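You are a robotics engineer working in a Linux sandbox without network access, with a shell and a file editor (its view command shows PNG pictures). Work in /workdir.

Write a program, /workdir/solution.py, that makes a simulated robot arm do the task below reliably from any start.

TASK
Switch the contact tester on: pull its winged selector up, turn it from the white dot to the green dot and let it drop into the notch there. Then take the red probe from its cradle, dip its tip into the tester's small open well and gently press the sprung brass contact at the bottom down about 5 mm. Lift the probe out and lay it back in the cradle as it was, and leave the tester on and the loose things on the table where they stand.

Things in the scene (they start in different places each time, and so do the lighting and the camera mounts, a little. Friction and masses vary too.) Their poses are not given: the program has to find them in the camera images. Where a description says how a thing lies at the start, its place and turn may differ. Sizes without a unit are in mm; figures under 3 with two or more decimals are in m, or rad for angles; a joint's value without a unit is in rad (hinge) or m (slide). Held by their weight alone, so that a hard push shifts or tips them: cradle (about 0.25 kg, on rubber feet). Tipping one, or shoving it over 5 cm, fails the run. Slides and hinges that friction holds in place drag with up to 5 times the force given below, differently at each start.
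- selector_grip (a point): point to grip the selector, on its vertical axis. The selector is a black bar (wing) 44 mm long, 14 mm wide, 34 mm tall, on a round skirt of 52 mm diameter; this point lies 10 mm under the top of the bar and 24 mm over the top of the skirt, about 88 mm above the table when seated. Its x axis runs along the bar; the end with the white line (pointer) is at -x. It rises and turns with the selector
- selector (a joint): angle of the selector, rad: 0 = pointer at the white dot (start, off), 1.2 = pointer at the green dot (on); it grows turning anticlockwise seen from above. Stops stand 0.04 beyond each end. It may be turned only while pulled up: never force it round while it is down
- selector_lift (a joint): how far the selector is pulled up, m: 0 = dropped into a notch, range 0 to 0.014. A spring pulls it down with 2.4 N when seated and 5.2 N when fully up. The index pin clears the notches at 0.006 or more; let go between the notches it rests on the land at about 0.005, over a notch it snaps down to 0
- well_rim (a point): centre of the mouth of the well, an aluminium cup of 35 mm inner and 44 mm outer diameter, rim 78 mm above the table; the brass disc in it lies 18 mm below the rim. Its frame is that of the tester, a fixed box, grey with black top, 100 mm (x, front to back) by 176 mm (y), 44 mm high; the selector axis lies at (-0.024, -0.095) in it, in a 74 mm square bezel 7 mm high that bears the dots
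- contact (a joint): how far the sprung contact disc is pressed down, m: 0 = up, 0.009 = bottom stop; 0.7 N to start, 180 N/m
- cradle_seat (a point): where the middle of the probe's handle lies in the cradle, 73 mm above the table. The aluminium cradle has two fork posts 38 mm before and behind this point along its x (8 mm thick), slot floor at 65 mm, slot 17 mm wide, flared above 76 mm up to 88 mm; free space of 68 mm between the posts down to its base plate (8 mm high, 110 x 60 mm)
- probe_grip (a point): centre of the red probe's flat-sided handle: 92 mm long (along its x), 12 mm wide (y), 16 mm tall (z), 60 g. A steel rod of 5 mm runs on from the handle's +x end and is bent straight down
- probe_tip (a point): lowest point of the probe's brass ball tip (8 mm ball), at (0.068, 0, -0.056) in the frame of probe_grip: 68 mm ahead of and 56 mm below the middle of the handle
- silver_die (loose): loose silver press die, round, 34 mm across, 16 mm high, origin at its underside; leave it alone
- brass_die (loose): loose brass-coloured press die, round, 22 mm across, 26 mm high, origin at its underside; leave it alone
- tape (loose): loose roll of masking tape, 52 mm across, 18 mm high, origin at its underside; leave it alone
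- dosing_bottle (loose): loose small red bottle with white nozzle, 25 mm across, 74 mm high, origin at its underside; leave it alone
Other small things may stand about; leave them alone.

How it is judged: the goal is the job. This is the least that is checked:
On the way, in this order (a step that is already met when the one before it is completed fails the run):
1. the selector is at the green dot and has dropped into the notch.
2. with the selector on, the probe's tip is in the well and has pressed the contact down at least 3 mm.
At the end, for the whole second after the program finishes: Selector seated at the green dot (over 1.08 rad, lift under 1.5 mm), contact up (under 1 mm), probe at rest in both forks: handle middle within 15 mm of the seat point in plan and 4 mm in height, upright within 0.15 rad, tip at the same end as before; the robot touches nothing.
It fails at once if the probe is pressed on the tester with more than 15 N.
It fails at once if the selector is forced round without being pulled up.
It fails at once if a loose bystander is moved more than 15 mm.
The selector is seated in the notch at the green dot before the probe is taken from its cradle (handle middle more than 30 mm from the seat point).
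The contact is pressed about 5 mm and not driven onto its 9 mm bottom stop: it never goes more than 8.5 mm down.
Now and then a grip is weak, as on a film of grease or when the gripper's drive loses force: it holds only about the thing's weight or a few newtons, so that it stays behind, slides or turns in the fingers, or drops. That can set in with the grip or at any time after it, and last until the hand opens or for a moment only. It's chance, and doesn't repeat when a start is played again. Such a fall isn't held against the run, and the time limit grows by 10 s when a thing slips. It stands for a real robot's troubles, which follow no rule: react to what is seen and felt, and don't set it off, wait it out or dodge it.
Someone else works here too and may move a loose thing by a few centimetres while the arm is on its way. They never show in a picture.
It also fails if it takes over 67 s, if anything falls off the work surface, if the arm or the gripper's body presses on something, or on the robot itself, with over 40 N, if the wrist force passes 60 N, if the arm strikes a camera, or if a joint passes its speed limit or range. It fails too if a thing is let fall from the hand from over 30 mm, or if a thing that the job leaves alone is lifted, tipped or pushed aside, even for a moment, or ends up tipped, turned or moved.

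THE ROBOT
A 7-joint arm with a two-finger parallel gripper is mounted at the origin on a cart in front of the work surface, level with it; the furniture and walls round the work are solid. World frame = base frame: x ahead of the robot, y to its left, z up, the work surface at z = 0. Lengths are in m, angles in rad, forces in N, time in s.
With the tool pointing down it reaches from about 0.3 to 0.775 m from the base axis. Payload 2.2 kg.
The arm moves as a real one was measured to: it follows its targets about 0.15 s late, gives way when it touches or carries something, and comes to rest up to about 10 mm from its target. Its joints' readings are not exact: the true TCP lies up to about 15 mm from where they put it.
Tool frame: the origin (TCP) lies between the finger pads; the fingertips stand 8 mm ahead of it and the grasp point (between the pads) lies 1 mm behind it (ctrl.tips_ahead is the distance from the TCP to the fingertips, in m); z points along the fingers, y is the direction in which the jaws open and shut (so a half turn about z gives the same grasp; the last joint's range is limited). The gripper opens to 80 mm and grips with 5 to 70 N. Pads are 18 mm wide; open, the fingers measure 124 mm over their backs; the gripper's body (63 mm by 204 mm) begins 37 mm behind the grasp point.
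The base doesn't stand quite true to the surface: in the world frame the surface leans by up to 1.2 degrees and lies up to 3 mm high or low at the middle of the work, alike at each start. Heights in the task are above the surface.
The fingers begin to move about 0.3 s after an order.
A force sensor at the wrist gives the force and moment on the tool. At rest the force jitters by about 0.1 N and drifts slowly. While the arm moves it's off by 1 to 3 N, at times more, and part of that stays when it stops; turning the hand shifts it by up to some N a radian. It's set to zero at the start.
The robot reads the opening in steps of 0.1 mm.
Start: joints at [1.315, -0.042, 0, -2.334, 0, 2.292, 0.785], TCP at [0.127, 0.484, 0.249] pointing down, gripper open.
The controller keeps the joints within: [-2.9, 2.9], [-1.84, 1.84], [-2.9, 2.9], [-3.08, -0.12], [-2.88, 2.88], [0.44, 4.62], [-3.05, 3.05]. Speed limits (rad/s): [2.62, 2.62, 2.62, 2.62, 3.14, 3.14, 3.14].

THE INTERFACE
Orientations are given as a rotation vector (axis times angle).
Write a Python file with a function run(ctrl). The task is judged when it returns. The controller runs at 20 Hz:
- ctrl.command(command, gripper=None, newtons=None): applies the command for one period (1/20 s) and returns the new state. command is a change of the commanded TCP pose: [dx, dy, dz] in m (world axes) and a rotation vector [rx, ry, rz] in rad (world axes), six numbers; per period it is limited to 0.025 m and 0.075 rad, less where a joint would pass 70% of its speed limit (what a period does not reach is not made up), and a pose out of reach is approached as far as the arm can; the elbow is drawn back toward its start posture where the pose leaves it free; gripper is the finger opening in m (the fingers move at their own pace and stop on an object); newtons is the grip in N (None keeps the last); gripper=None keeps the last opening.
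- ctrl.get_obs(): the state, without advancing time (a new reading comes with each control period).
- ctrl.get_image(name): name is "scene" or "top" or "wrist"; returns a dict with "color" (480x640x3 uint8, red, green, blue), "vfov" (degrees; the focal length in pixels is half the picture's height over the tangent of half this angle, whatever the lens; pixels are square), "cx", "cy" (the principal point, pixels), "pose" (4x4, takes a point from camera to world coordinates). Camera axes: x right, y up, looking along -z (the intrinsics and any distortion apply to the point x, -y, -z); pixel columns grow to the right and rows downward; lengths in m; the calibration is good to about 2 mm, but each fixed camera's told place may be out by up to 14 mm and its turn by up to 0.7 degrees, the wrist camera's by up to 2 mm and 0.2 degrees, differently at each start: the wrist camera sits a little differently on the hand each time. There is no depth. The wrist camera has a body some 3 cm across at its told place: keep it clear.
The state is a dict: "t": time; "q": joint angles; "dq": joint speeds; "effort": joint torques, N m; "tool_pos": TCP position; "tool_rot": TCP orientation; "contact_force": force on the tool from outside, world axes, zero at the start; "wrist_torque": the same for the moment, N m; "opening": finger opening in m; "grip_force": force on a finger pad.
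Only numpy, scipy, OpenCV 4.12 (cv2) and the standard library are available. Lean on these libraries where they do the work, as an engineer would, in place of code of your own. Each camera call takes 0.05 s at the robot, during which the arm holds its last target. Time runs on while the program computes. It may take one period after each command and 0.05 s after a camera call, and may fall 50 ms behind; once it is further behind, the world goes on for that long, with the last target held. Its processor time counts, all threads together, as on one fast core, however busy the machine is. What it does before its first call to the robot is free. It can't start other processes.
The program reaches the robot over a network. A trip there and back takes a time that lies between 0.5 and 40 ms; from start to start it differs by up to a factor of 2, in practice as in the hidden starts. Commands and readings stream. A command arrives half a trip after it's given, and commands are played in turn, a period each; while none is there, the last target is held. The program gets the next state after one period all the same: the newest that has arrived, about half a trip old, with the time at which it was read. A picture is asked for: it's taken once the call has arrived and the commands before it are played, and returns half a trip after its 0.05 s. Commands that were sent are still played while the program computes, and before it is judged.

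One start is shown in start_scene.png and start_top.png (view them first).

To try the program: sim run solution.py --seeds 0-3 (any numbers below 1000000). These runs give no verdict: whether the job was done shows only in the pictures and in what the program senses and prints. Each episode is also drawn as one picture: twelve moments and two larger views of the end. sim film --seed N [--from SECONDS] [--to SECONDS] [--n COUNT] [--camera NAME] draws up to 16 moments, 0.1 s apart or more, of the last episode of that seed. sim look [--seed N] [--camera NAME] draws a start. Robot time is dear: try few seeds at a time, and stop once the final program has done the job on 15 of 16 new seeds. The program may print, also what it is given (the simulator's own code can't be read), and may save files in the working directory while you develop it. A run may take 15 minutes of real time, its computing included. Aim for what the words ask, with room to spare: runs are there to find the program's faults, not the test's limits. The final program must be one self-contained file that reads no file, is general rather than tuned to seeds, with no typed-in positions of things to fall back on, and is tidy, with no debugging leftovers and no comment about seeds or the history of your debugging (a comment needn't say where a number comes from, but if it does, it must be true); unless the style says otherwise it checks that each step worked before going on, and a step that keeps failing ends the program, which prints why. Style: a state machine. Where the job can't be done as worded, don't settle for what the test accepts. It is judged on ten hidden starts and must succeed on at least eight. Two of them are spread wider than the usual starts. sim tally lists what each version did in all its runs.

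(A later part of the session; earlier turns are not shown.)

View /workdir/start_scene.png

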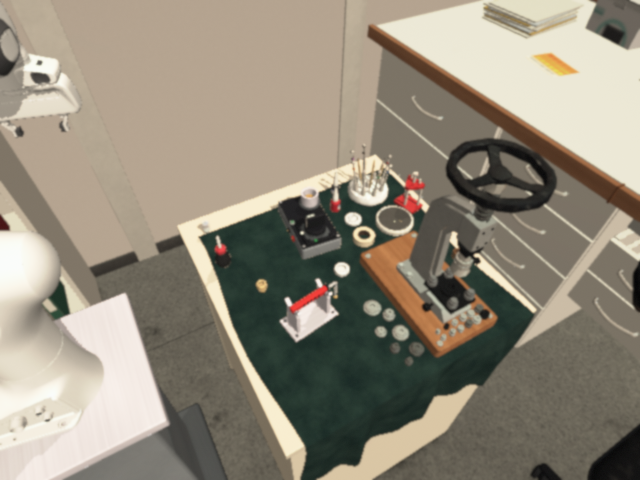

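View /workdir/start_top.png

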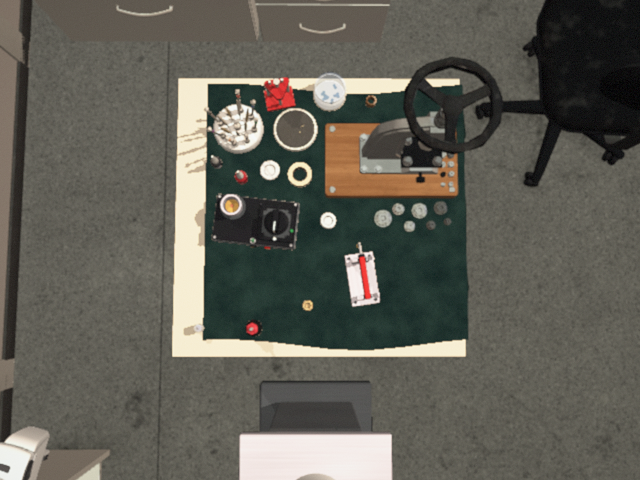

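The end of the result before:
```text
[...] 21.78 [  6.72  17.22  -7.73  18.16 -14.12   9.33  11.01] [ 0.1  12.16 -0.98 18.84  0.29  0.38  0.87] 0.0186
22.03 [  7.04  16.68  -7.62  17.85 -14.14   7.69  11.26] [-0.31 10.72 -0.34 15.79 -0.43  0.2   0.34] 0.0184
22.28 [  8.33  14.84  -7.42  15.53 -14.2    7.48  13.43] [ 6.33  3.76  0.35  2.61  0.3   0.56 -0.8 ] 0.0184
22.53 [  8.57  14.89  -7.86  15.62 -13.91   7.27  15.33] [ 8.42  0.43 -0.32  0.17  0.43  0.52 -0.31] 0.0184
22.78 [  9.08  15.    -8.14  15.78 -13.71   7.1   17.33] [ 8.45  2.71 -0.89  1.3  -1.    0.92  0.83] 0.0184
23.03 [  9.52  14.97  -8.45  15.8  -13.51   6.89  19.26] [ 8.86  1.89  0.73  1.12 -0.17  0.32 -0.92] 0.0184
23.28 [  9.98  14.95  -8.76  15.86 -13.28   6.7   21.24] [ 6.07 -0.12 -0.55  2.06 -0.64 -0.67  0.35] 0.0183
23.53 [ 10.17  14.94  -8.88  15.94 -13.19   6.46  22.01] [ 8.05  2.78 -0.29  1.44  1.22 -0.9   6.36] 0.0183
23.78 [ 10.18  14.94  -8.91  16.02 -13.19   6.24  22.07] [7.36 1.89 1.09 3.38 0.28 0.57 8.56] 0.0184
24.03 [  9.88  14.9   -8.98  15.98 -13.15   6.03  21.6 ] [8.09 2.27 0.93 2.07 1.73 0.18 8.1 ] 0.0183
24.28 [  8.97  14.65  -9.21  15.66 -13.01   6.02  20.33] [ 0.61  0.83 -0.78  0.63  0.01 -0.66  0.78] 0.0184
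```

```bash
cd /workdir; cat > s.py <<'E'
import pickle,cv2,numpy as np
from scipy.spatial.transform import Rotation as R
from scipy.optimize import least_squares
np.set_printoptions(precision=2,suppress=True,linewidth=200)
L,I=pickle.load(open('d/p1.pkl','rb'))
G={0:dict(s1=(270,73),s2=(544,76),s3=(274,215),s4=(520,217),g=(530,173),w=(471,205),l=(398,215),c=(321,109)),
1:dict(s1=(148,78),s2=(506,79),s3=(171,255),g=(488,205),l=(325,255),c=(209,125)),
2:dict(s1=(115,103),s2=(546,107),s3=(146,306),s4=(508,313),g=(521,254),l=(325,308),c=(186,163)),
3:dict(s1=(349,47),s3=(342,252),w=(631,245),l=(519,255),c=(430,103))}
obs=[]
for k,g in G.items():
    c=I[k][0]['color']
    for n,(u,v) in g.items():
        r=17 if n in 'lc' else 13
        w=c[v-r:v+r+1,u-r:u+r+1].astype(float)
        if n=='c':
            f=-w[...,1]; m=(f>(f[r,r]-15))
        else:
            f=w[...,1]; m=f>(min(f[r,r],130)+np.percentile(f,20))/2
        _,lab,st,ce=cv2.connectedComponentsWithStats(m.astype(np.uint8));i=lab[r,r]
        p=ce[i]+[u-r,v-r];obs.append((k,n,p));print(k,n,p,st[i,2:],c[v,u])
names=['s1','s2','s3','s4','g','w','l','c']
def proj(im,P,off=0):
    f=240/np.tan(np.radians(im['vfov'])/2);c=(P-im['pose'][:3,3])@im['pose'][:3,:3]
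    return np.array([im['cx']+f*c[0]/-c[2],im['cy']-f*c[1]/-c[2]])+off
def res(x):
    return np.concatenate([proj(I[k][0],x[3*names.index(n):][:3])-p for k,n,p in obs])
s=least_squares(res,np.tile([.55,-.15,.05],8));print(s.fun);P=s.x.reshape(-1,3)
ey=P[0]-P[1]+P[2]-P[3];ey/=np.linalg.norm(ey);ex=P[0]-P[2]+P[1]-P[3];ex-=ey*(ex@ey);ex/=np.linalg.norm(ex);M=np.c_[ex,ey,np.cross(ex,ey)]
print(M*100,P[-1]*1e3)
for n,p in zip(names,P):print(n,(p-P[-1])@M*1e3)
print(I[0][0]['vfov'],I[0][0]['cx'],I[0][0]['cy'])
E
python3 s.py
```

```text
0 s1 [270.1   72.51] [ 11  12 100] [226 211 190]
0 s2 [543.9   75.69] [11 12 96] [220 205 183]
0 s3 [273.89 215.2 ] [ 9  9 65] [121 112  98]
0 s4 [519.9  217.17] [ 9 10 72] [221 205 182]
0 g [529.6  173.02] [ 12  13 113] [ 68 195  83]
0 w [471.03 204.92] [ 13  11 109] [254 254 249]
0 l [397.8  214.97] [ 19  19 259] [ 95 164  94]
0 c [321.37 108.64] [ 15  15 161] [250 159  94]
1 s1 [147.96  78.01] [ 15  15 164] [244 236 220]
1 s2 [505.32  78.99] [ 14  15 165] [245 238 223]
1 s3 [171.17 254.38] [11 12 98] [154 141 125]
1 g [488.76 204.13] [ 16  15 187] [ 89 232 104]
1 l [324.53 254.57] [ 22  22 393] [118 205 120]
1 c [209.25 125.72] [ 19  20 276] [254 190 115]
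2 s1 [114.76 103.13] [ 17  17 227] [250 243 231]
2 s2 [545.16 107.29] [ 17  18 236] [248 241 229]
2 s3 [145.97 305.46] [ 13  12 131] [163 150 133]
2 s4 [507.72 313.21] [ 14  14 148] [157 144 127]
2 g [521.65 253.95] [ 19  17 249] [ 89 236 108]
2 l [324.96 307.97] [ 27  26 551] [115 202 119]
2 c [185.93 162.6 ] [ 23  23 401] [255 200 121]
3 s1 [349.52  47.37] [ 16  18 212] [228 214 193]
3 s3 [341.74 252.05] [ 12  13 117] [121 112  97]
3 w [630.7  245.03] [ 18  17 226] [254 254 245]
3 l [519.46 255.6 ] [ 27  25 495] [ 70 131  71]
3 c [429.86 102.87] [ 24  23 390] [252 163  96]
[-1.25  0.13 -0.95  0.55 -0.93  0.33 -0.52 -0.12 -0.68  0.4   0.29 -0.86 -0.64 -0.18 -1.07 -0.01 -0.93 -2.06 -0.38 -0.6  -0.53 -1.07 -0.23 -0.69 -0.4  -1.35 -0.79 -1.9   0.33 -1.82  0.9   0.17  0.25
 -1.1   0.35  0.09  0.63  0.33  0.46 -0.62  0.36 -1.68  1.27  3.64  0.85  1.89 -0.21  0.59  0.29  1.98  0.97  3.43]
[[ 98.21 -18.84   0.36]
 [ 18.83  98.18   2.59]
 [ -0.84  -2.47  99.97]] [ 579.59 -104.39   64.68]
s1 [ 19.59  30.41 -15.02]
s2 [  18.78 -130.26  -16.16]
s3 [-67.3   30.69 -16.16]
s4 [ -66.49 -129.21  -15.02]
g [ -37.59 -129.13  -11.64]
w [-57.84 -96.68 -13.71]
l [-65.59 -49.97 -14.51]
c [0. 0. 0.]
59.52613686426393 321.71770280231556 238.1241764419304
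```

```bash
cd /workdir; cat >> s.py <<'E'
print('-----')
def model(x):
    r,zd,lx,lz,zs=x[:5]
    return dict(s1=[19,31,zs],s2=[19,-131,zs],s3=[-67,31,zs],s4=[-67,-131,zs],w=[-24-r,-95,zd],g=[-24-r*np.cos(1.2),-95-r*np.sin(1.2),zd],l=[lx,-50,lz],c=[0,0,60.2])
for free in ([0,0],[1,0],[1,1]):
  def res2(x):
    m=model(x);out=[]
    for k,n,p in obs:
        im=I[k][0];t=x[7+6*k:13+6*k];Pw=R.from_rotvec(t[3:]).apply(np.array(m[n])*1e-3)+t[:3]
        f=240/np.tan(np.radians(im['vfov'])/2)*(1+x[6]*free[1]);c=(Pw-im['pose'][:3,3])@im['pose'][:3,:3];u=np.array([c[0],-c[1]])/-c[2];u=u*(1+x[5]*free[0]*(u@u))
        out.append(u*f+[im['cx'],im['cy']]-p)
    return np.concatenate(out)
  s=least_squares(res2,np.r_[33,51,-65,47,45,0,0,np.tile([.58,-.1,0,0,0,.2],4)],x_scale='jac')
  print(s.x[:5],s.x[5:7]*100,np.std(s.fun));print(s.x[7:].reshape(-1,6)*1e3);print(s.fun)
E
python3 s.py | sed -n '/-----/,$p'
```

```text
-----
[ 34.95  52.22 -66.01  46.41  44.1 ] [ 5088559.91 -5024837.42] 0.7931264069631695
[[ 580.02 -106.09    3.87  -13.36   -0.04  187.46]
 [ 578.69 -106.05    4.14  -19.58    8.35  190.87]
 [ 578.9  -105.35    4.22  -16.07    5.57  190.54]
 [ 580.4  -103.73    4.57    8.45   11.16  192.57]]
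[-0.62  0.67  0.09  0.27 -0.37 -0.94  0.54 -0.9  -0.78 -0.73  0.43  2.11  0.12 -0.2   0.6  -0.36 -0.2   0.93  0.72 -0.07 -0.4  -0.46 -0.81 -0.31  0.3   0.51  0.32 -0.58 -0.16  0.92  0.34  0.14 -0.81
 -0.88  1.42 -1.3  -1.28  0.74  0.1   0.84  0.39 -0.6  -1.47  1.32 -0.19 -0.47  0.14  1.13 -0.29 -1.19  1.66 -0.87]
[ 34.98  52.12 -65.9   46.6   43.98] [      0.78 9583188.  ] 0.7913110361970637
[[ 579.71 -106.1     3.43  -12.37    4.42  186.91]
 [ 578.45 -106.09    3.82  -19.99   10.64  190.82]
 [ 578.71 -105.37    3.93  -16.37    7.    190.56]
 [ 580.14 -103.63    4.18   11.67   13.88  191.59]]
[-0.54  0.69  0.11  0.13 -0.38 -0.88  0.5  -0.84 -0.76 -0.75  0.32  2.18  0.09 -0.19  0.65 -0.39 -0.19  0.86  0.71 -0.15 -0.37 -0.42 -0.85 -0.27  0.25  0.55  0.36 -0.55 -0.16  0.87  0.34  0.05 -0.8
 -0.87  1.4  -1.26 -1.3   0.76  0.04  0.86  0.46 -0.53 -1.42  1.38 -0.34 -0.48  0.18  1.11 -0.29 -1.25  1.7  -0.84]
[ 34.93  52.28 -65.8   46.83  44.08] [ 0.63 -1.42] 0.788337607806072
[[ 580.79 -105.88    6.72  -13.73    5.07  187.29]
 [ 579.36 -105.89    6.44  -19.     11.68  190.65]
 [ 579.41 -105.25    6.11  -15.76    9.19  190.52]
 [ 581.07 -103.56    6.51    9.93   11.69  192.22]]
[-0.55  0.73  0.16  0.1  -0.29 -0.81  0.39 -0.78 -0.77 -0.74  0.34  2.17  0.11 -0.22  0.6  -0.49 -0.24  0.85  0.73 -0.12 -0.23 -0.31 -0.93 -0.23  0.27  0.55  0.33 -0.69 -0.18  0.88  0.4   0.01 -0.62
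 -0.73  1.21 -1.25 -1.29  0.8   0.08  0.92  0.4  -0.72 -1.46  1.39 -0.31 -0.47  0.18  1.15 -0.31 -1.29  1.73 -0.86]
```

```bash
cd /workdir; cat >> s.py <<'E'
print('=====')
def model(x):
    r,zd,lx,ly,lz,zs,cx,cy,a,b=x[:10]
    return dict(s1=[cx+a,cy+b,zs],s2=[cx+a,cy-b,zs],s3=[cx-a,cy+b,zs],s4=[cx-a,cy-b,zs],w=[-24-r,-95,zd],g=[-24-r*np.cos(1.2),-95-r*np.sin(1.2),zd],l=[lx,ly,lz],c=[0,0,60.2])
for free in ([0,0],[1,0],[1,1]):
  def res2(x):
    m=model(x);out=[]
    for k,n,p in obs:
        im=I[k][0];t=x[12+6*k:18+6*k];Pw=R.from_rotvec(t[3:]).apply(np.array(m[n])*1e-3)+t[:3]
        f=240/np.tan(np.radians(im['vfov'])/2)*(1+x[11]*free[1]);c=(Pw-im['pose'][:3,3])@im['pose'][:3,:3];u=np.array([c[0],-c[1]])/-c[2];u=u*(1+x[10]*free[0]*(u@u))
        out.append(u*f+[im['cx'],im['cy']]-p)
    return np.concatenate(out+[x[10:12]*.01])
  s=least_squares(res2,np.r_[33,51,-65,-50,47,45,-24,-50,43,81,0,0,np.tile([.58,-.1,0,0,0,.2],4)],x_scale='jac')
  print(s.x[:10],s.x[10:12]*100,np.std(s.fun));print(s.x[12:].reshape(-1,6)*1e3);print(s.fun)
E
python3 s.py | sed -n '/=====/,$p'
```

```text
=====
[ 33.87  49.38 -64.28 -49.12  47.3   45.65 -23.36 -48.88  42.26  78.43] [-0.  0.] 0.3897817767081991
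[[ 580.5  -105.75    9.47  -16.81  -10.37  187.02]
 [ 579.71 -106.9     8.24  -20.96   -2.68  188.01]
 [ 580.1  -106.3     7.49  -18.44   -4.41  189.39]
 [ 580.88 -102.89    8.72   -2.25   -1.77  190.71]]
[-0.16  0.06 -0.   -0.25  0.16 -0.48 -0.49 -0.03 -0.69 -0.51  1.41  1.49 -0.05 -0.34 -0.14  0.05 -0.03 -0.01  0.1   0.11  0.14 -0.08 -0.14 -0.25  0.03  0.35 -0.08 -0.1  -0.11  0.1   0.28 -0.07  0.14
 -0.21 -0.11  0.33 -0.46 -0.52  0.19  0.57  0.06 -0.15 -0.31  0.07  0.29  0.2   0.02  0.57 -0.19 -0.66  0.21 -0.17 -0.    0.  ]
[ 33.84  49.19 -64.05 -49.12  47.54  45.65 -23.31 -48.87  42.14  78.29] [1.02 0.  ] 0.38700495865040135
[[ 580.11 -105.63    9.41  -14.08   -4.66  186.18]
 [ 579.45 -106.95    8.1   -20.73    0.34  187.9 ]
 [ 579.89 -106.35    7.29  -18.66   -2.19  189.33]
 [ 580.59 -102.54    8.66    3.28    0.83  189.3 ]]
[-0.05  0.1   0.04 -0.36  0.13 -0.43 -0.53 -0.06 -0.69 -0.51  1.33  1.58 -0.05 -0.31 -0.14 -0.   -0.03 -0.03  0.08  0.1   0.15 -0.09 -0.14 -0.23  0.05  0.36 -0.08 -0.09 -0.1   0.13  0.28 -0.05  0.09
 -0.24 -0.09  0.33 -0.44 -0.55  0.17  0.56  0.07 -0.13 -0.19  0.11  0.11  0.23  0.07  0.5  -0.18 -0.69  0.19 -0.14  0.    0.  ]
[ 34.72  52.29 -66.68 -49.95  46.97  44.45 -24.95 -49.8   43.59  79.83] [-0.32 11.86] 0.3364061633784234
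[[ 573.37 -107.68  -21.69  -13.29  -42.84  185.96]
 [ 573.67 -107.32  -15.57  -23.06  -35.26  188.93]
 [ 575.46 -106.1   -12.12  -16.44  -40.65  190.14]
 [ 575.68 -103.9   -12.62    9.36  -23.62  186.95]]
[-0.06 -0.05 -0.03  0.11 -0.01 -0.4  -0.39  0.33 -0.21 -1.1   0.81  1.13  0.05 -0.32 -0.14  0.29  0.08 -0.08  0.17  0.2   0.05 -0.14 -0.12 -0.49 -0.02  0.43 -0.14  0.09 -0.28 -0.11 -0.05 -0.    0.12
 -0.36  0.17  0.12 -0.3  -0.21  0.2   0.53  0.18  0.05  0.06  0.01  0.08  0.37  0.11  0.43 -0.23 -0.71 -0.03 -0.1  -0.    0.  ]
```

```bash
cd /workdir; cat > s2.py <<'E'
import pickle,cv2,numpy as np
from scipy.spatial.transform import Rotation as R
from scipy.optimize import least_squares
np.set_printoptions(precision=2,suppress=True,linewidth=200)
L,I=pickle.load(open('d/p1.pkl','rb'))
def proj(im,P):
    f=240/np.tan(np.radians(im['vfov'])/2);c=(P-im['pose'][:3,3])@im['pose'][:3,:3]
    return np.stack([im['cx']+f*c[...,0]/-c[...,2],im['cy']-f*c[...,1]/-c[...,2]],-1)
C={}
for k in (4,5,6):
    c=I[k][0]['color'].astype(float);m=((c[...,0]>2.2*c[...,1])&(c[...,0]>80)).astype(np.uint8)
    cs=cv2.findContours(m,0,1)[0];C[k]=max(cs,key=len)[:,0].astype(float)
ball={4:(399,22),5:(407,46),6:(421,39)}
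def hull(xr,ch,w=6,h=8):
    P=[]
    for sy in(-1,1):
        for sz in(-1,1):
            P+=[(xr,sy*w,sz*(h-ch)),(xr,sy*(w-ch),sz*h),(-46+ch,sy*w,sz*(h-ch)),(-46+ch,sy*(w-ch),sz*h),(-46,sy*(w-ch),sz*(h-ch))]
    return np.array(P)*1e-3
for xr in (36,38,39,40,42):
  out=[]
  for k in C:
    im=I[k][0];pts=cv2.convexHull(C[k].astype(np.float32))[:,0]
    def res(x):
        Rm=R.from_euler('z',x[3]);P=hull(xr,x[4]);P[P[:,0]>0,2]=np.maximum(P[P[:,0]>0,2],-1)
        H=cv2.convexHull(proj(im,Rm.apply(P)+x[:3]).astype(np.float32))
        d=[cv2.pointPolygonTest(H,tuple(p),True)-.5 for p in C[k][::3]]
        return np.array(d)
    s=least_squares(res,[.585,.045,.075,-.03,1],diff_step=1e-3,loss='cauchy',f_scale=.7,x_scale=[.001,.001,.001,.01,1])
    b=proj(im,R.from_euler('z',s.x[3]).apply([.068,0,-.052])+s.x[:3])
    print(xr,k,s.x*[1e3,1e3,1e3,57.3,1],round(s.cost,1),b-ball[k])
E
python3 s2.py; for s in $(seq 12 51); do sim look --seed $s --camera top >/dev/null; done; ls pics | wc -l; sim tally
```

```text
36 4 [593.37  45.9  102.83  -3.28   8.  ] 23.3 [  0.22 -13.1 ]
36 5 [594.21  44.8   92.21  -3.36   6.26] 33.5 [ -0.92 -10.8 ]
36 6 [593.1   44.84  86.27  -3.37   4.64] 61.3 [ 0.09 -9.25]
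38 4 [591.81  44.62  94.93  -3.3    7.2 ] 20.5 [ 0.14 -6.62]
38 5 [592.02  44.46  89.94  -3.34   5.83] 31.9 [-1.43 -4.82]
38 6 [590.55  43.92  82.29  -3.37   3.81] 58.7 [-0.23 -0.49]
39 4 [590.91  44.34  92.93  -3.31   6.71] 20.1 [-0.04 -3.98]
39 5 [590.23  42.94  82.02  -3.37   4.11] 31.5 [-1.29  0.97]
39 6 [589.3   43.48  80.36  -3.38   3.41] 57.7 [-0.39  3.64]
40 4 [590.33  42.68  82.62  -3.32   4.42] 20.5 [0.02 0.6 ]
40 5 [589.03  42.51  79.62  -3.37   3.69] 30.2 [-1.44  4.19]
40 6 [588.05  43.05  78.47  -3.37   3.03] 56.8 [-0.55  7.62]
42 4 [588.62  41.8   76.88  -3.32   3.56] 18.1 [-0.23  5.74]
42 5 [586.64  41.68  74.93  -3.36   2.82] 28.4 [-1.75 10.28]
42 6 [585.6   42.2   74.78  -3.37   2.27] 56.0 [-0.86 15.14]
55
version 1, p0.py: 1 runs, on seeds 1; peak wrist force 0 N, highest fall 0 mm, largest shift of a thing to be left alone 0 mm
version 2, p1.py: 1 runs, on seeds 1; peak wrist force 1 N, highest fall 0 mm, largest shift of a thing to be left alone 0 mm
The program as it stands hasn't run.
```

```bash
cd /workdir; cat >> s2.py <<'E'
print('====')
def hull2(xr,ch,w,h=8,zc=0):
    P=[]
    for sy in(-1,1):
        for sz in(-1,1):
            P+=[(xr,sy*w,sz*(h-ch)),(xr,sy*(w-ch),sz*h),(-46+ch,sy*w,sz*(h-ch)),(-46+ch,sy*(w-ch),sz*h),(-46,sy*(w-ch),sz*(h-ch))]
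    return np.array(P)*1e-3
from scipy.spatial import ConvexHull
def res(x):
    o=[]
    for j,k in enumerate(C):
        im=I[k][0];t=x[3+4*j:7+4*j];Rm=R.from_euler('z',t[3])
        E=ConvexHull(proj(im,Rm.apply(hull2(*x[:3]))+t[:3]*1e-3)).equations
        o.append((C[k][::2]@E[:,:2].T+E[:,2]).max(1)+.5);o.append(5*(proj(im,Rm.apply([.068,0,-.052])+t[:3]*1e-3)-ball[k]))
    T=x[3:].reshape(3,4)[:,:3];o.append((T-T.mean(0)).ravel()*2)
    return np.concatenate(o)
s=least_squares(res,np.r_[39,2,6,np.tile([590,43,77,-.05],3)],loss='soft_l1',x_scale='jac');print(s.x,s.cost)
out=[]
for j,k in enumerate(C):
    im=I[k][0];t=s.x[3+4*j:7+4*j];Rm=R.from_euler('z',t[3]);v=cv2.resize(im['color'][:400,320:540,::-1],None,fx=3,fy=3,interpolation=cv2.INTER_NEAREST)
    H=cv2.convexHull((((proj(im,Rm.apply(hull2(*s.x[:3]))+t[:3]*1e-3)-[320,0])*3+1)).astype(np.int32));cv2.polylines(v,[H],True,(255,255,0))
    for p in ([.068,0,-.052],[.068,0,0],[.046,0,0],[.046,0,.008]): cv2.circle(v,tuple(((proj(im,Rm.apply(p)+t[:3]*1e-3)-[320,0])*3+1).astype(int)),3,(255,0,0))
    out.append(v)
cv2.imwrite('m.png',np.hstack(out))
E
python3 s2.py | sed -n '/====/,$p'
```

View /workdir/m.png

```text
====
[ 38.35   2.02   5.49 591.62  42.61  82.46  -0.06 590.76  42.64  80.74  -0.06 590.25  43.39  80.31  -0.06] 448.81000765756266
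```

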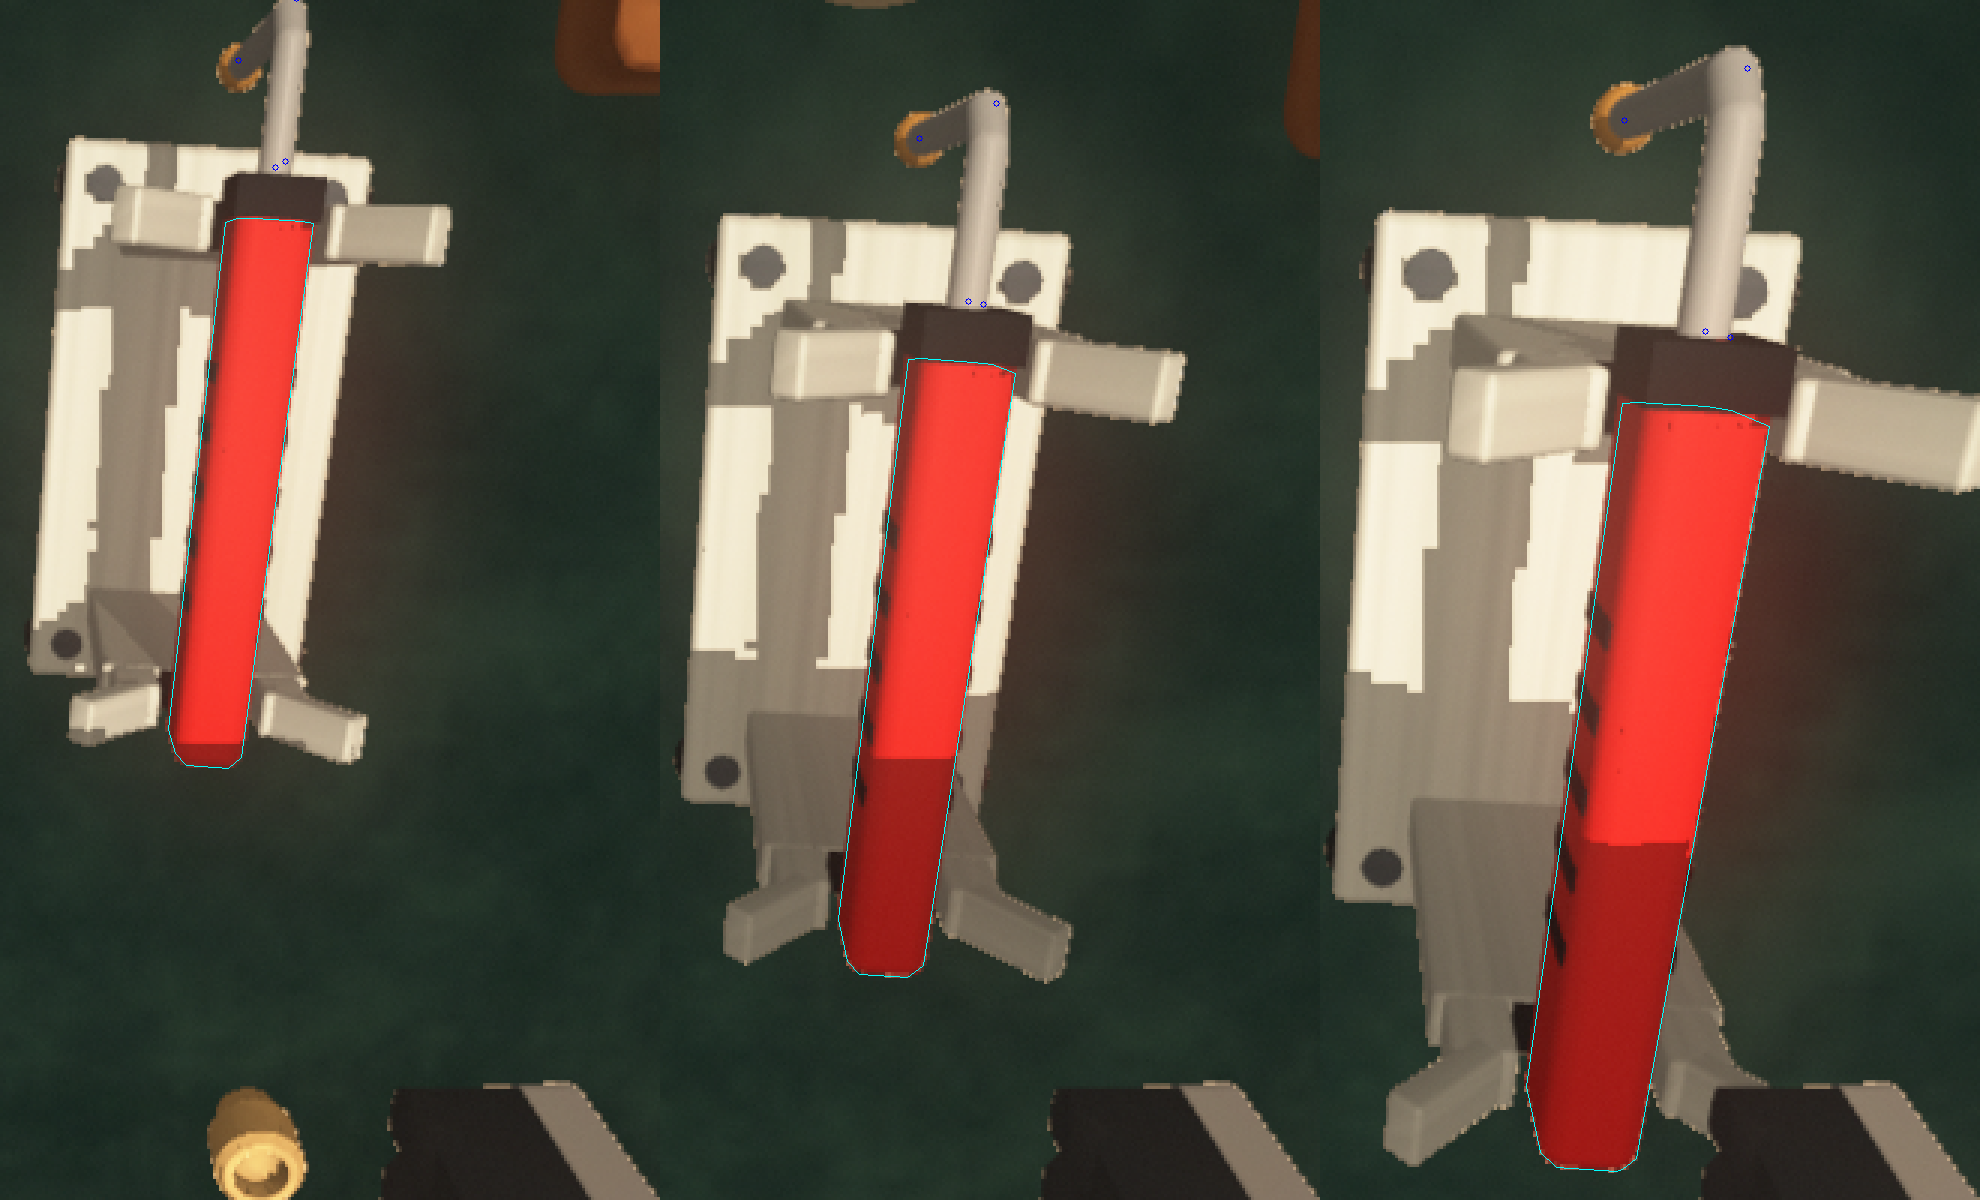

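```bash
cd /workdir; cat > vis.py <<'E'
import cv2
import numpy as np
from scipy.optimize import least_squares
from scipy.spatial import ConvexHull, cKDTree
from scipy.spatial.transform import Rotation

MM = 1e-3

class StepFailed(Exception):
    pass

class Pose:
    """A rigid transform."""
    def __init__(self, pos, rot):
        self.pos, self.rot = np.array(pos, float), rot
    @classmethod
    def level(cls, pos, yaw):
        return cls(pos, Rotation.from_euler("z", yaw))
    def __call__(self, points):
        return np.asarray(points) @ self.rot.as_matrix().T + self.pos
    def __mul__(self, other):
        return Pose(self(other.pos), self.rot * other.rot)
    def inv(self):
        return Pose(-self.rot.inv().apply(self.pos), self.rot.inv())
    @property
    def yaw(self):
        x = self.rot.as_matrix()[:, 0]
        return np.arctan2(x[1], x[0])

class View:
    def __init__(self, image):
        self.rgb = image["color"].astype(np.float32)
        self.focal = self.rgb.shape[0] / 2 / np.tan(np.radians(image["vfov"]) / 2)
        self.centre = np.array([image["cx"], image["cy"]])
        self.eye = image["pose"][:3, 3]
        self.axes = image["pose"][:3, :3] * [1, -1, -1]
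    def project(self, points):
        p = (points - self.eye) @ self.axes
        return self.centre + self.focal * p[..., :2] / p[..., 2:]
    def scale(self, point):
        return self.focal / ((point - self.eye) @ self.axes[:, 2])
    def on_plane(self, pixels, z):
        p = (np.asarray(pixels, float) - self.centre) / self.focal
        rays = p @ self.axes[:, :2].T + self.axes[:, 2]
        return self.eye + rays * (z - self.eye[2]) / rays[..., 2:]
    def sample(self, layer, points):
        uv = self.project(points).astype(np.float32)
        flat = uv.reshape(-1, uv.shape[-2], 2)
        return cv2.remap(layer.astype(np.float32), flat, None, cv2.INTER_LINEAR).reshape(uv.shape[:-1])
    def red(self):
        r, g, b = cv2.split(self.rgb)
        return (r > 2.1 * np.maximum(g, b)) & (r > 70)
    def brass(self):
        r, g, b = cv2.split(self.rgb)
        return (b < 0.66 * r) & (g > 0.55 * r) & (r > 80)
    def black(self):
        r, g, b = cv2.split(self.rgb)
        return (g < 1.2 * r) & (r < 1.4 * g) & (g < 85)

def outlines(mask, min_area):
    found = cv2.findContours(mask.astype(np.uint8), cv2.RETR_EXTERNAL, cv2.CHAIN_APPROX_NONE)[0]
    return [c[:, 0] for c in found if cv2.contourArea(c) >= min_area]

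def in_reach(p):
    return p[0] > 0.2 and 0.28 < np.hypot(p[0], p[1]) < 0.8

def spot_tester(view, table=0.0):
    black = view.black()
    gx, gy = np.meshgrid(np.linspace(-68, 20, 7), np.linspace(-132, 32, 12))
    lid = np.c_[gx.ravel(), gy.ravel(), np.full(gx.size, -34)] * MM
    lid = lid[np.hypot(lid[:, 0], lid[:, 1]) > 32 * MM]
    yaws = np.radians(np.arange(-180, 180, 2))
    turned = np.einsum("aij,nj->ani", Rotation.from_euler("z", yaws[:, None]).as_matrix(), lid)
    best, pose = 0.6, None
    for outline in outlines(view.brass(), 20):
        centre, size, _ = cv2.minAreaRect(view.on_plane(outline, table + 0.060)[:, :2].astype(np.float32))
        if not (in_reach(centre) and 15 * MM < min(size) and max(size) < 48 * MM):
            continue
        rim = np.r_[centre, table + 0.078]
        score = view.sample(black, turned + rim).mean(axis=1)
        top = score > score.max() - 0.03
        if score.max() > best:
            best, pose = score.max(), Pose.level(rim, np.angle(np.exp(1j * yaws[top]).mean()))
    return pose,best

def spot_probe(view, table=0.0):
    found=[]
    for outline in outlines(view.red(), 40):
        box = cv2.boxPoints(cv2.minAreaRect(view.on_plane(outline, table + 0.078)[:, :2].astype(np.float32)))
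        short, long = sorted(np.diff(box[:3], axis=0), key=np.linalg.norm)
        if in_reach(box.mean(axis=0)) and 65 * MM < np.linalg.norm(long) < 110 * MM and np.linalg.norm(short) < 24 * MM:
            found.append((Pose.level(np.r_[box.mean(axis=0), table + 0.073], np.arctan(long[1] / long[0])),np.linalg.norm(long),np.linalg.norm(short)))
    return found
E
cat > t.py <<'E'
from vis import *
import pickle
np.set_printoptions(precision=3,suppress=True)
D=pickle.load(open('d/p0.pkl','rb'))['top'];T=[]
for i in list(range(1,13))+list(range(15,55)):
    c=cv2.imread(f'pics/look_{i}.png');v=View(dict(D,color=c[...,::-1]))
    t,s=spot_tester(v);p=spot_probe(v)
    print(i,t and (t.pos,round(t.yaw,2)),round(float(s),2),[(a.pos,round(a.yaw,2),round(l*1e3),round(w*1e3)) for a,l,w in p])
    if t: cv2.polylines(c,[v.project(t(np.array([[26,38,-34],[26,-138,-34],[-74,-138,-34],[-74,38,-34]])*MM)).round().astype(np.int32)],True,(255,255,0))
    T.append(c[110:380,160:490])
T=T[12:]
cv2.imwrite('m.png',np.vstack([np.hstack(T[i*6:i*6+6]) for i in range(6)]))
E
python3 t.py | sed 's/np.float..//g;s/array//g'
```

View /workdir/m.png

```text
1 (([0.459, 0.179, 0.078]), (-0.23)) 0.86 [(([ 0.459, -0.056,  0.073]), (0.14), 85, 12)]
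2 (([ 0.568, -0.082,  0.078]), (0.12)) 0.86 [(([0.572, 0.064, 0.073]), (-0.08), 86, 11)]
3 (([0.575, 0.16 , 0.078]), (-0.19)) 0.92 [(([ 0.451, -0.142,  0.073]), (-0.29), 84, 12)]
4 None 0.6 [(([0.48 , 0.073, 0.073]), (-0.25), 83, 12)]
5 (([0.48 , 0.128, 0.078]), (-0.17)) 0.84 [(([ 0.543, -0.161,  0.073]), (-0.23), 87, 12)]
6 (([ 0.513, -0.13 ,  0.078]), (-0.12)) 0.83 [(([0.539, 0.112, 0.073]), (-0.31), 83, 13)]
7 (([0.451, 0.178, 0.078]), (-0.12)) 0.82 [(([ 0.43 , -0.048,  0.073]), (-0.16), 82, 11)]
8 (([ 0.409, -0.127,  0.078]), (-0.1)) 0.89 [(([0.442, 0.063, 0.073]), (0.22), 85, 12)]
9 (([0.581, 0.133, 0.078]), (0.09)) 0.86 [(([ 0.458, -0.108,  0.073]), (-0.08), 83, 11)]
10 (([ 0.59 , -0.038,  0.078]), (0.03)) 0.91 [(([0.508, 0.179, 0.073]), (0.27), 84, 12)]
11 (([0.577, 0.153, 0.078]), (-1.82)) 0.97 [(([ 0.439, -0.125,  0.073]), (0.25), 82, 11)]
12 (([0.56 , 0.229, 0.078]), (-0.23)) 0.84 [(([ 0.514, -0.207,  0.073]), (-0.28), 87, 12)]
15 (([ 0.403, -0.049,  0.078]), (-0.17)) 0.84 [(([0.477, 0.153, 0.073]), (-0.32), 83, 11)]
16 (([ 0.596, -0.058,  0.078]), (0.01)) 0.82 [(([0.543, 0.11 , 0.073]), (-0.35), 85, 12)]
17 (([ 0.387, -0.033,  0.078]), (0.14)) 0.87 [(([0.517, 0.053, 0.073]), (0.15), 87, 12)]
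18 None 0.6 [(([ 0.401, -0.261,  0.073]), (-0.11), 83, 12)]
19 (([ 0.605, -0.119,  0.078]), (-0.1)) 0.89 [(([0.58 , 0.212, 0.073]), (0.23), 84, 13)]
20 (([0.549, 0.181, 0.078]), (-0.09)) 0.89 [(([ 0.402, -0.142,  0.073]), (0.08), 86, 12)]
21 (([ 0.432, -0.067,  0.078]), (-0.19)) 0.86 [(([0.489, 0.221, 0.073]), (0.03), 83, 11)]
22 (([ 0.565, -0.113,  0.078]), (-0.21)) 0.89 [(([0.494, 0.153, 0.073]), (0.02), 82, 10)]
23 (([ 0.422, -0.114,  0.078]), (0.2)) 0.9 [(([0.515, 0.073, 0.073]), (0.34), 85, 12)]
24 (([0.524, 0.149, 0.078]), (-1.64)) 0.89 [(([ 0.413, -0.183,  0.073]), (-0.3), 84, 13)]
25 (([ 0.574, -0.056,  0.078]), (0.0)) 0.85 [(([0.418, 0.027, 0.073]), (0.2), 82, 12)]
26 (([0.572, 0.197, 0.078]), (-0.21)) 0.93 [(([ 0.399, -0.191,  0.073]), (-0.24), 83, 13)]
27 (([ 0.411, -0.04 ,  0.078]), (-0.01)) 0.85 [(([0.519, 0.051, 0.073]), (-0.31), 85, 12)]
28 (([0.582, 0.062, 0.078]), (-0.12)) 0.94 [(([ 0.379, -0.15 ,  0.073]), (0.17), 84, 11)]
29 (([0.505, 0.177, 0.078]), (0.05)) 0.83 [(([ 0.555, -0.101,  0.073]), (-0.23), 85, 12)]
30 (([ 0.401, -0.086,  0.078]), (-0.12)) 0.83 [(([0.496, 0.031, 0.073]), (-0.26), 85, 12)]
31 (([0.547, 0.137, 0.078]), (-0.21)) 0.9 [(([ 0.547, -0.146,  0.073]), (0.33), 85, 13)]
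32 (([0.446, 0.116, 0.078]), (-0.1)) 0.84 [(([ 0.347, -0.15 ,  0.073]), (-0.11), 83, 12)]
33 (([0.6  , 0.101, 0.078]), (-0.03)) 0.94 [(([ 0.42 , -0.23 ,  0.073]), (-0.31), 85, 12)]
34 None 0.6 [(([0.537, 0.167, 0.073]), (-0.25), 84, 12)]
35 (([ 0.442, -0.014,  0.078]), (-0.07)) 0.82 [(([0.453, 0.27 , 0.073]), (0.09), 84, 12)]
36 (([ 0.53 , -0.131,  0.078]), (-0.14)) 0.86 [(([0.484, 0.18 , 0.073]), (-0.01), 83, 12)]
37 (([0.447, 0.171, 0.078]), (0.05)) 0.87 [(([ 0.393, -0.145,  0.073]), (0.29), 83, 11)]
38 (([ 0.381, -0.105,  0.078]), (0.17)) 0.87 [(([0.532, 0.136, 0.073]), (0.25), 85, 11)]
39 (([0.419, 0.147, 0.078]), (-0.09)) 0.88 [(([ 0.378, -0.252,  0.073]), (0.26), 85, 12)]
40 (([ 0.437, -0.052,  0.078]), (0.03)) 0.89 [(([0.42 , 0.163, 0.073]), (-0.33), 83, 12)]
41 (([0.58 , 0.18 , 0.078]), (0.02)) 0.89 [(([ 0.558, -0.122,  0.073]), (-0.03), 86, 10)]
42 (([ 0.44 , -0.012,  0.078]), (-0.07)) 0.85 [(([0.58 , 0.122, 0.073]), (-0.21), 84, 12)]
43 (([ 0.444, -0.151,  0.078]), (-0.23)) 0.87 [(([0.407, 0.076, 0.073]), (-0.15), 84, 11)]
44 (([0.436, 0.169, 0.078]), (0.07)) 0.88 [(([ 0.413, -0.116,  0.073]), (0.06), 85, 12)]
45 (([0.527, 0.151, 0.078]), (-0.02)) 0.88 [(([ 0.459, -0.137,  0.073]), (0.16), 84, 12)]
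46 (([0.443, 0.148, 0.078]), (0.12)) 0.81 [(([ 0.379, -0.215,  0.073]), (-0.16), 83, 12)]
47 (([0.42 , 0.241, 0.078]), (0.17)) 0.91 [(([ 0.451, -0.24 ,  0.073]), (-0.12), 84, 12)]
48 (([0.583, 0.165, 0.078]), (0.09)) 0.94 [(([ 0.444, -0.208,  0.073]), (0.08), 84, 12)]
49 (([0.522, 0.146, 0.078]), (0.01)) 0.87 [(([ 0.38 , -0.256,  0.073]), (0.2), 84, 11)]
50 (([0.489, 0.091, 0.078]), (-0.16)) 0.88 [(([ 0.526, -0.196,  0.073]), (0.26), 85, 12)]
51 (([0.486, 0.14 , 0.078]), (0.05)) 0.88 [(([ 0.433, -0.236,  0.073]), (0.02), 83, 12)]
52 (([0.506, 0.167, 0.078]), (-0.03)) 0.89 [(([ 0.458, -0.107,  0.073]), (0.31), 84, 12)]
53 (([0.45 , 0.201, 0.078]), (0.14)) 0.9 [(([ 0.429, -0.058,  0.073]), (0.01), 83, 10)]
54 (([ 0.62 , -0.108,  0.078]), (-0.19)) 0.87 [(([0.426, 0.062, 0.073]), (0.13), 84, 12)]
```

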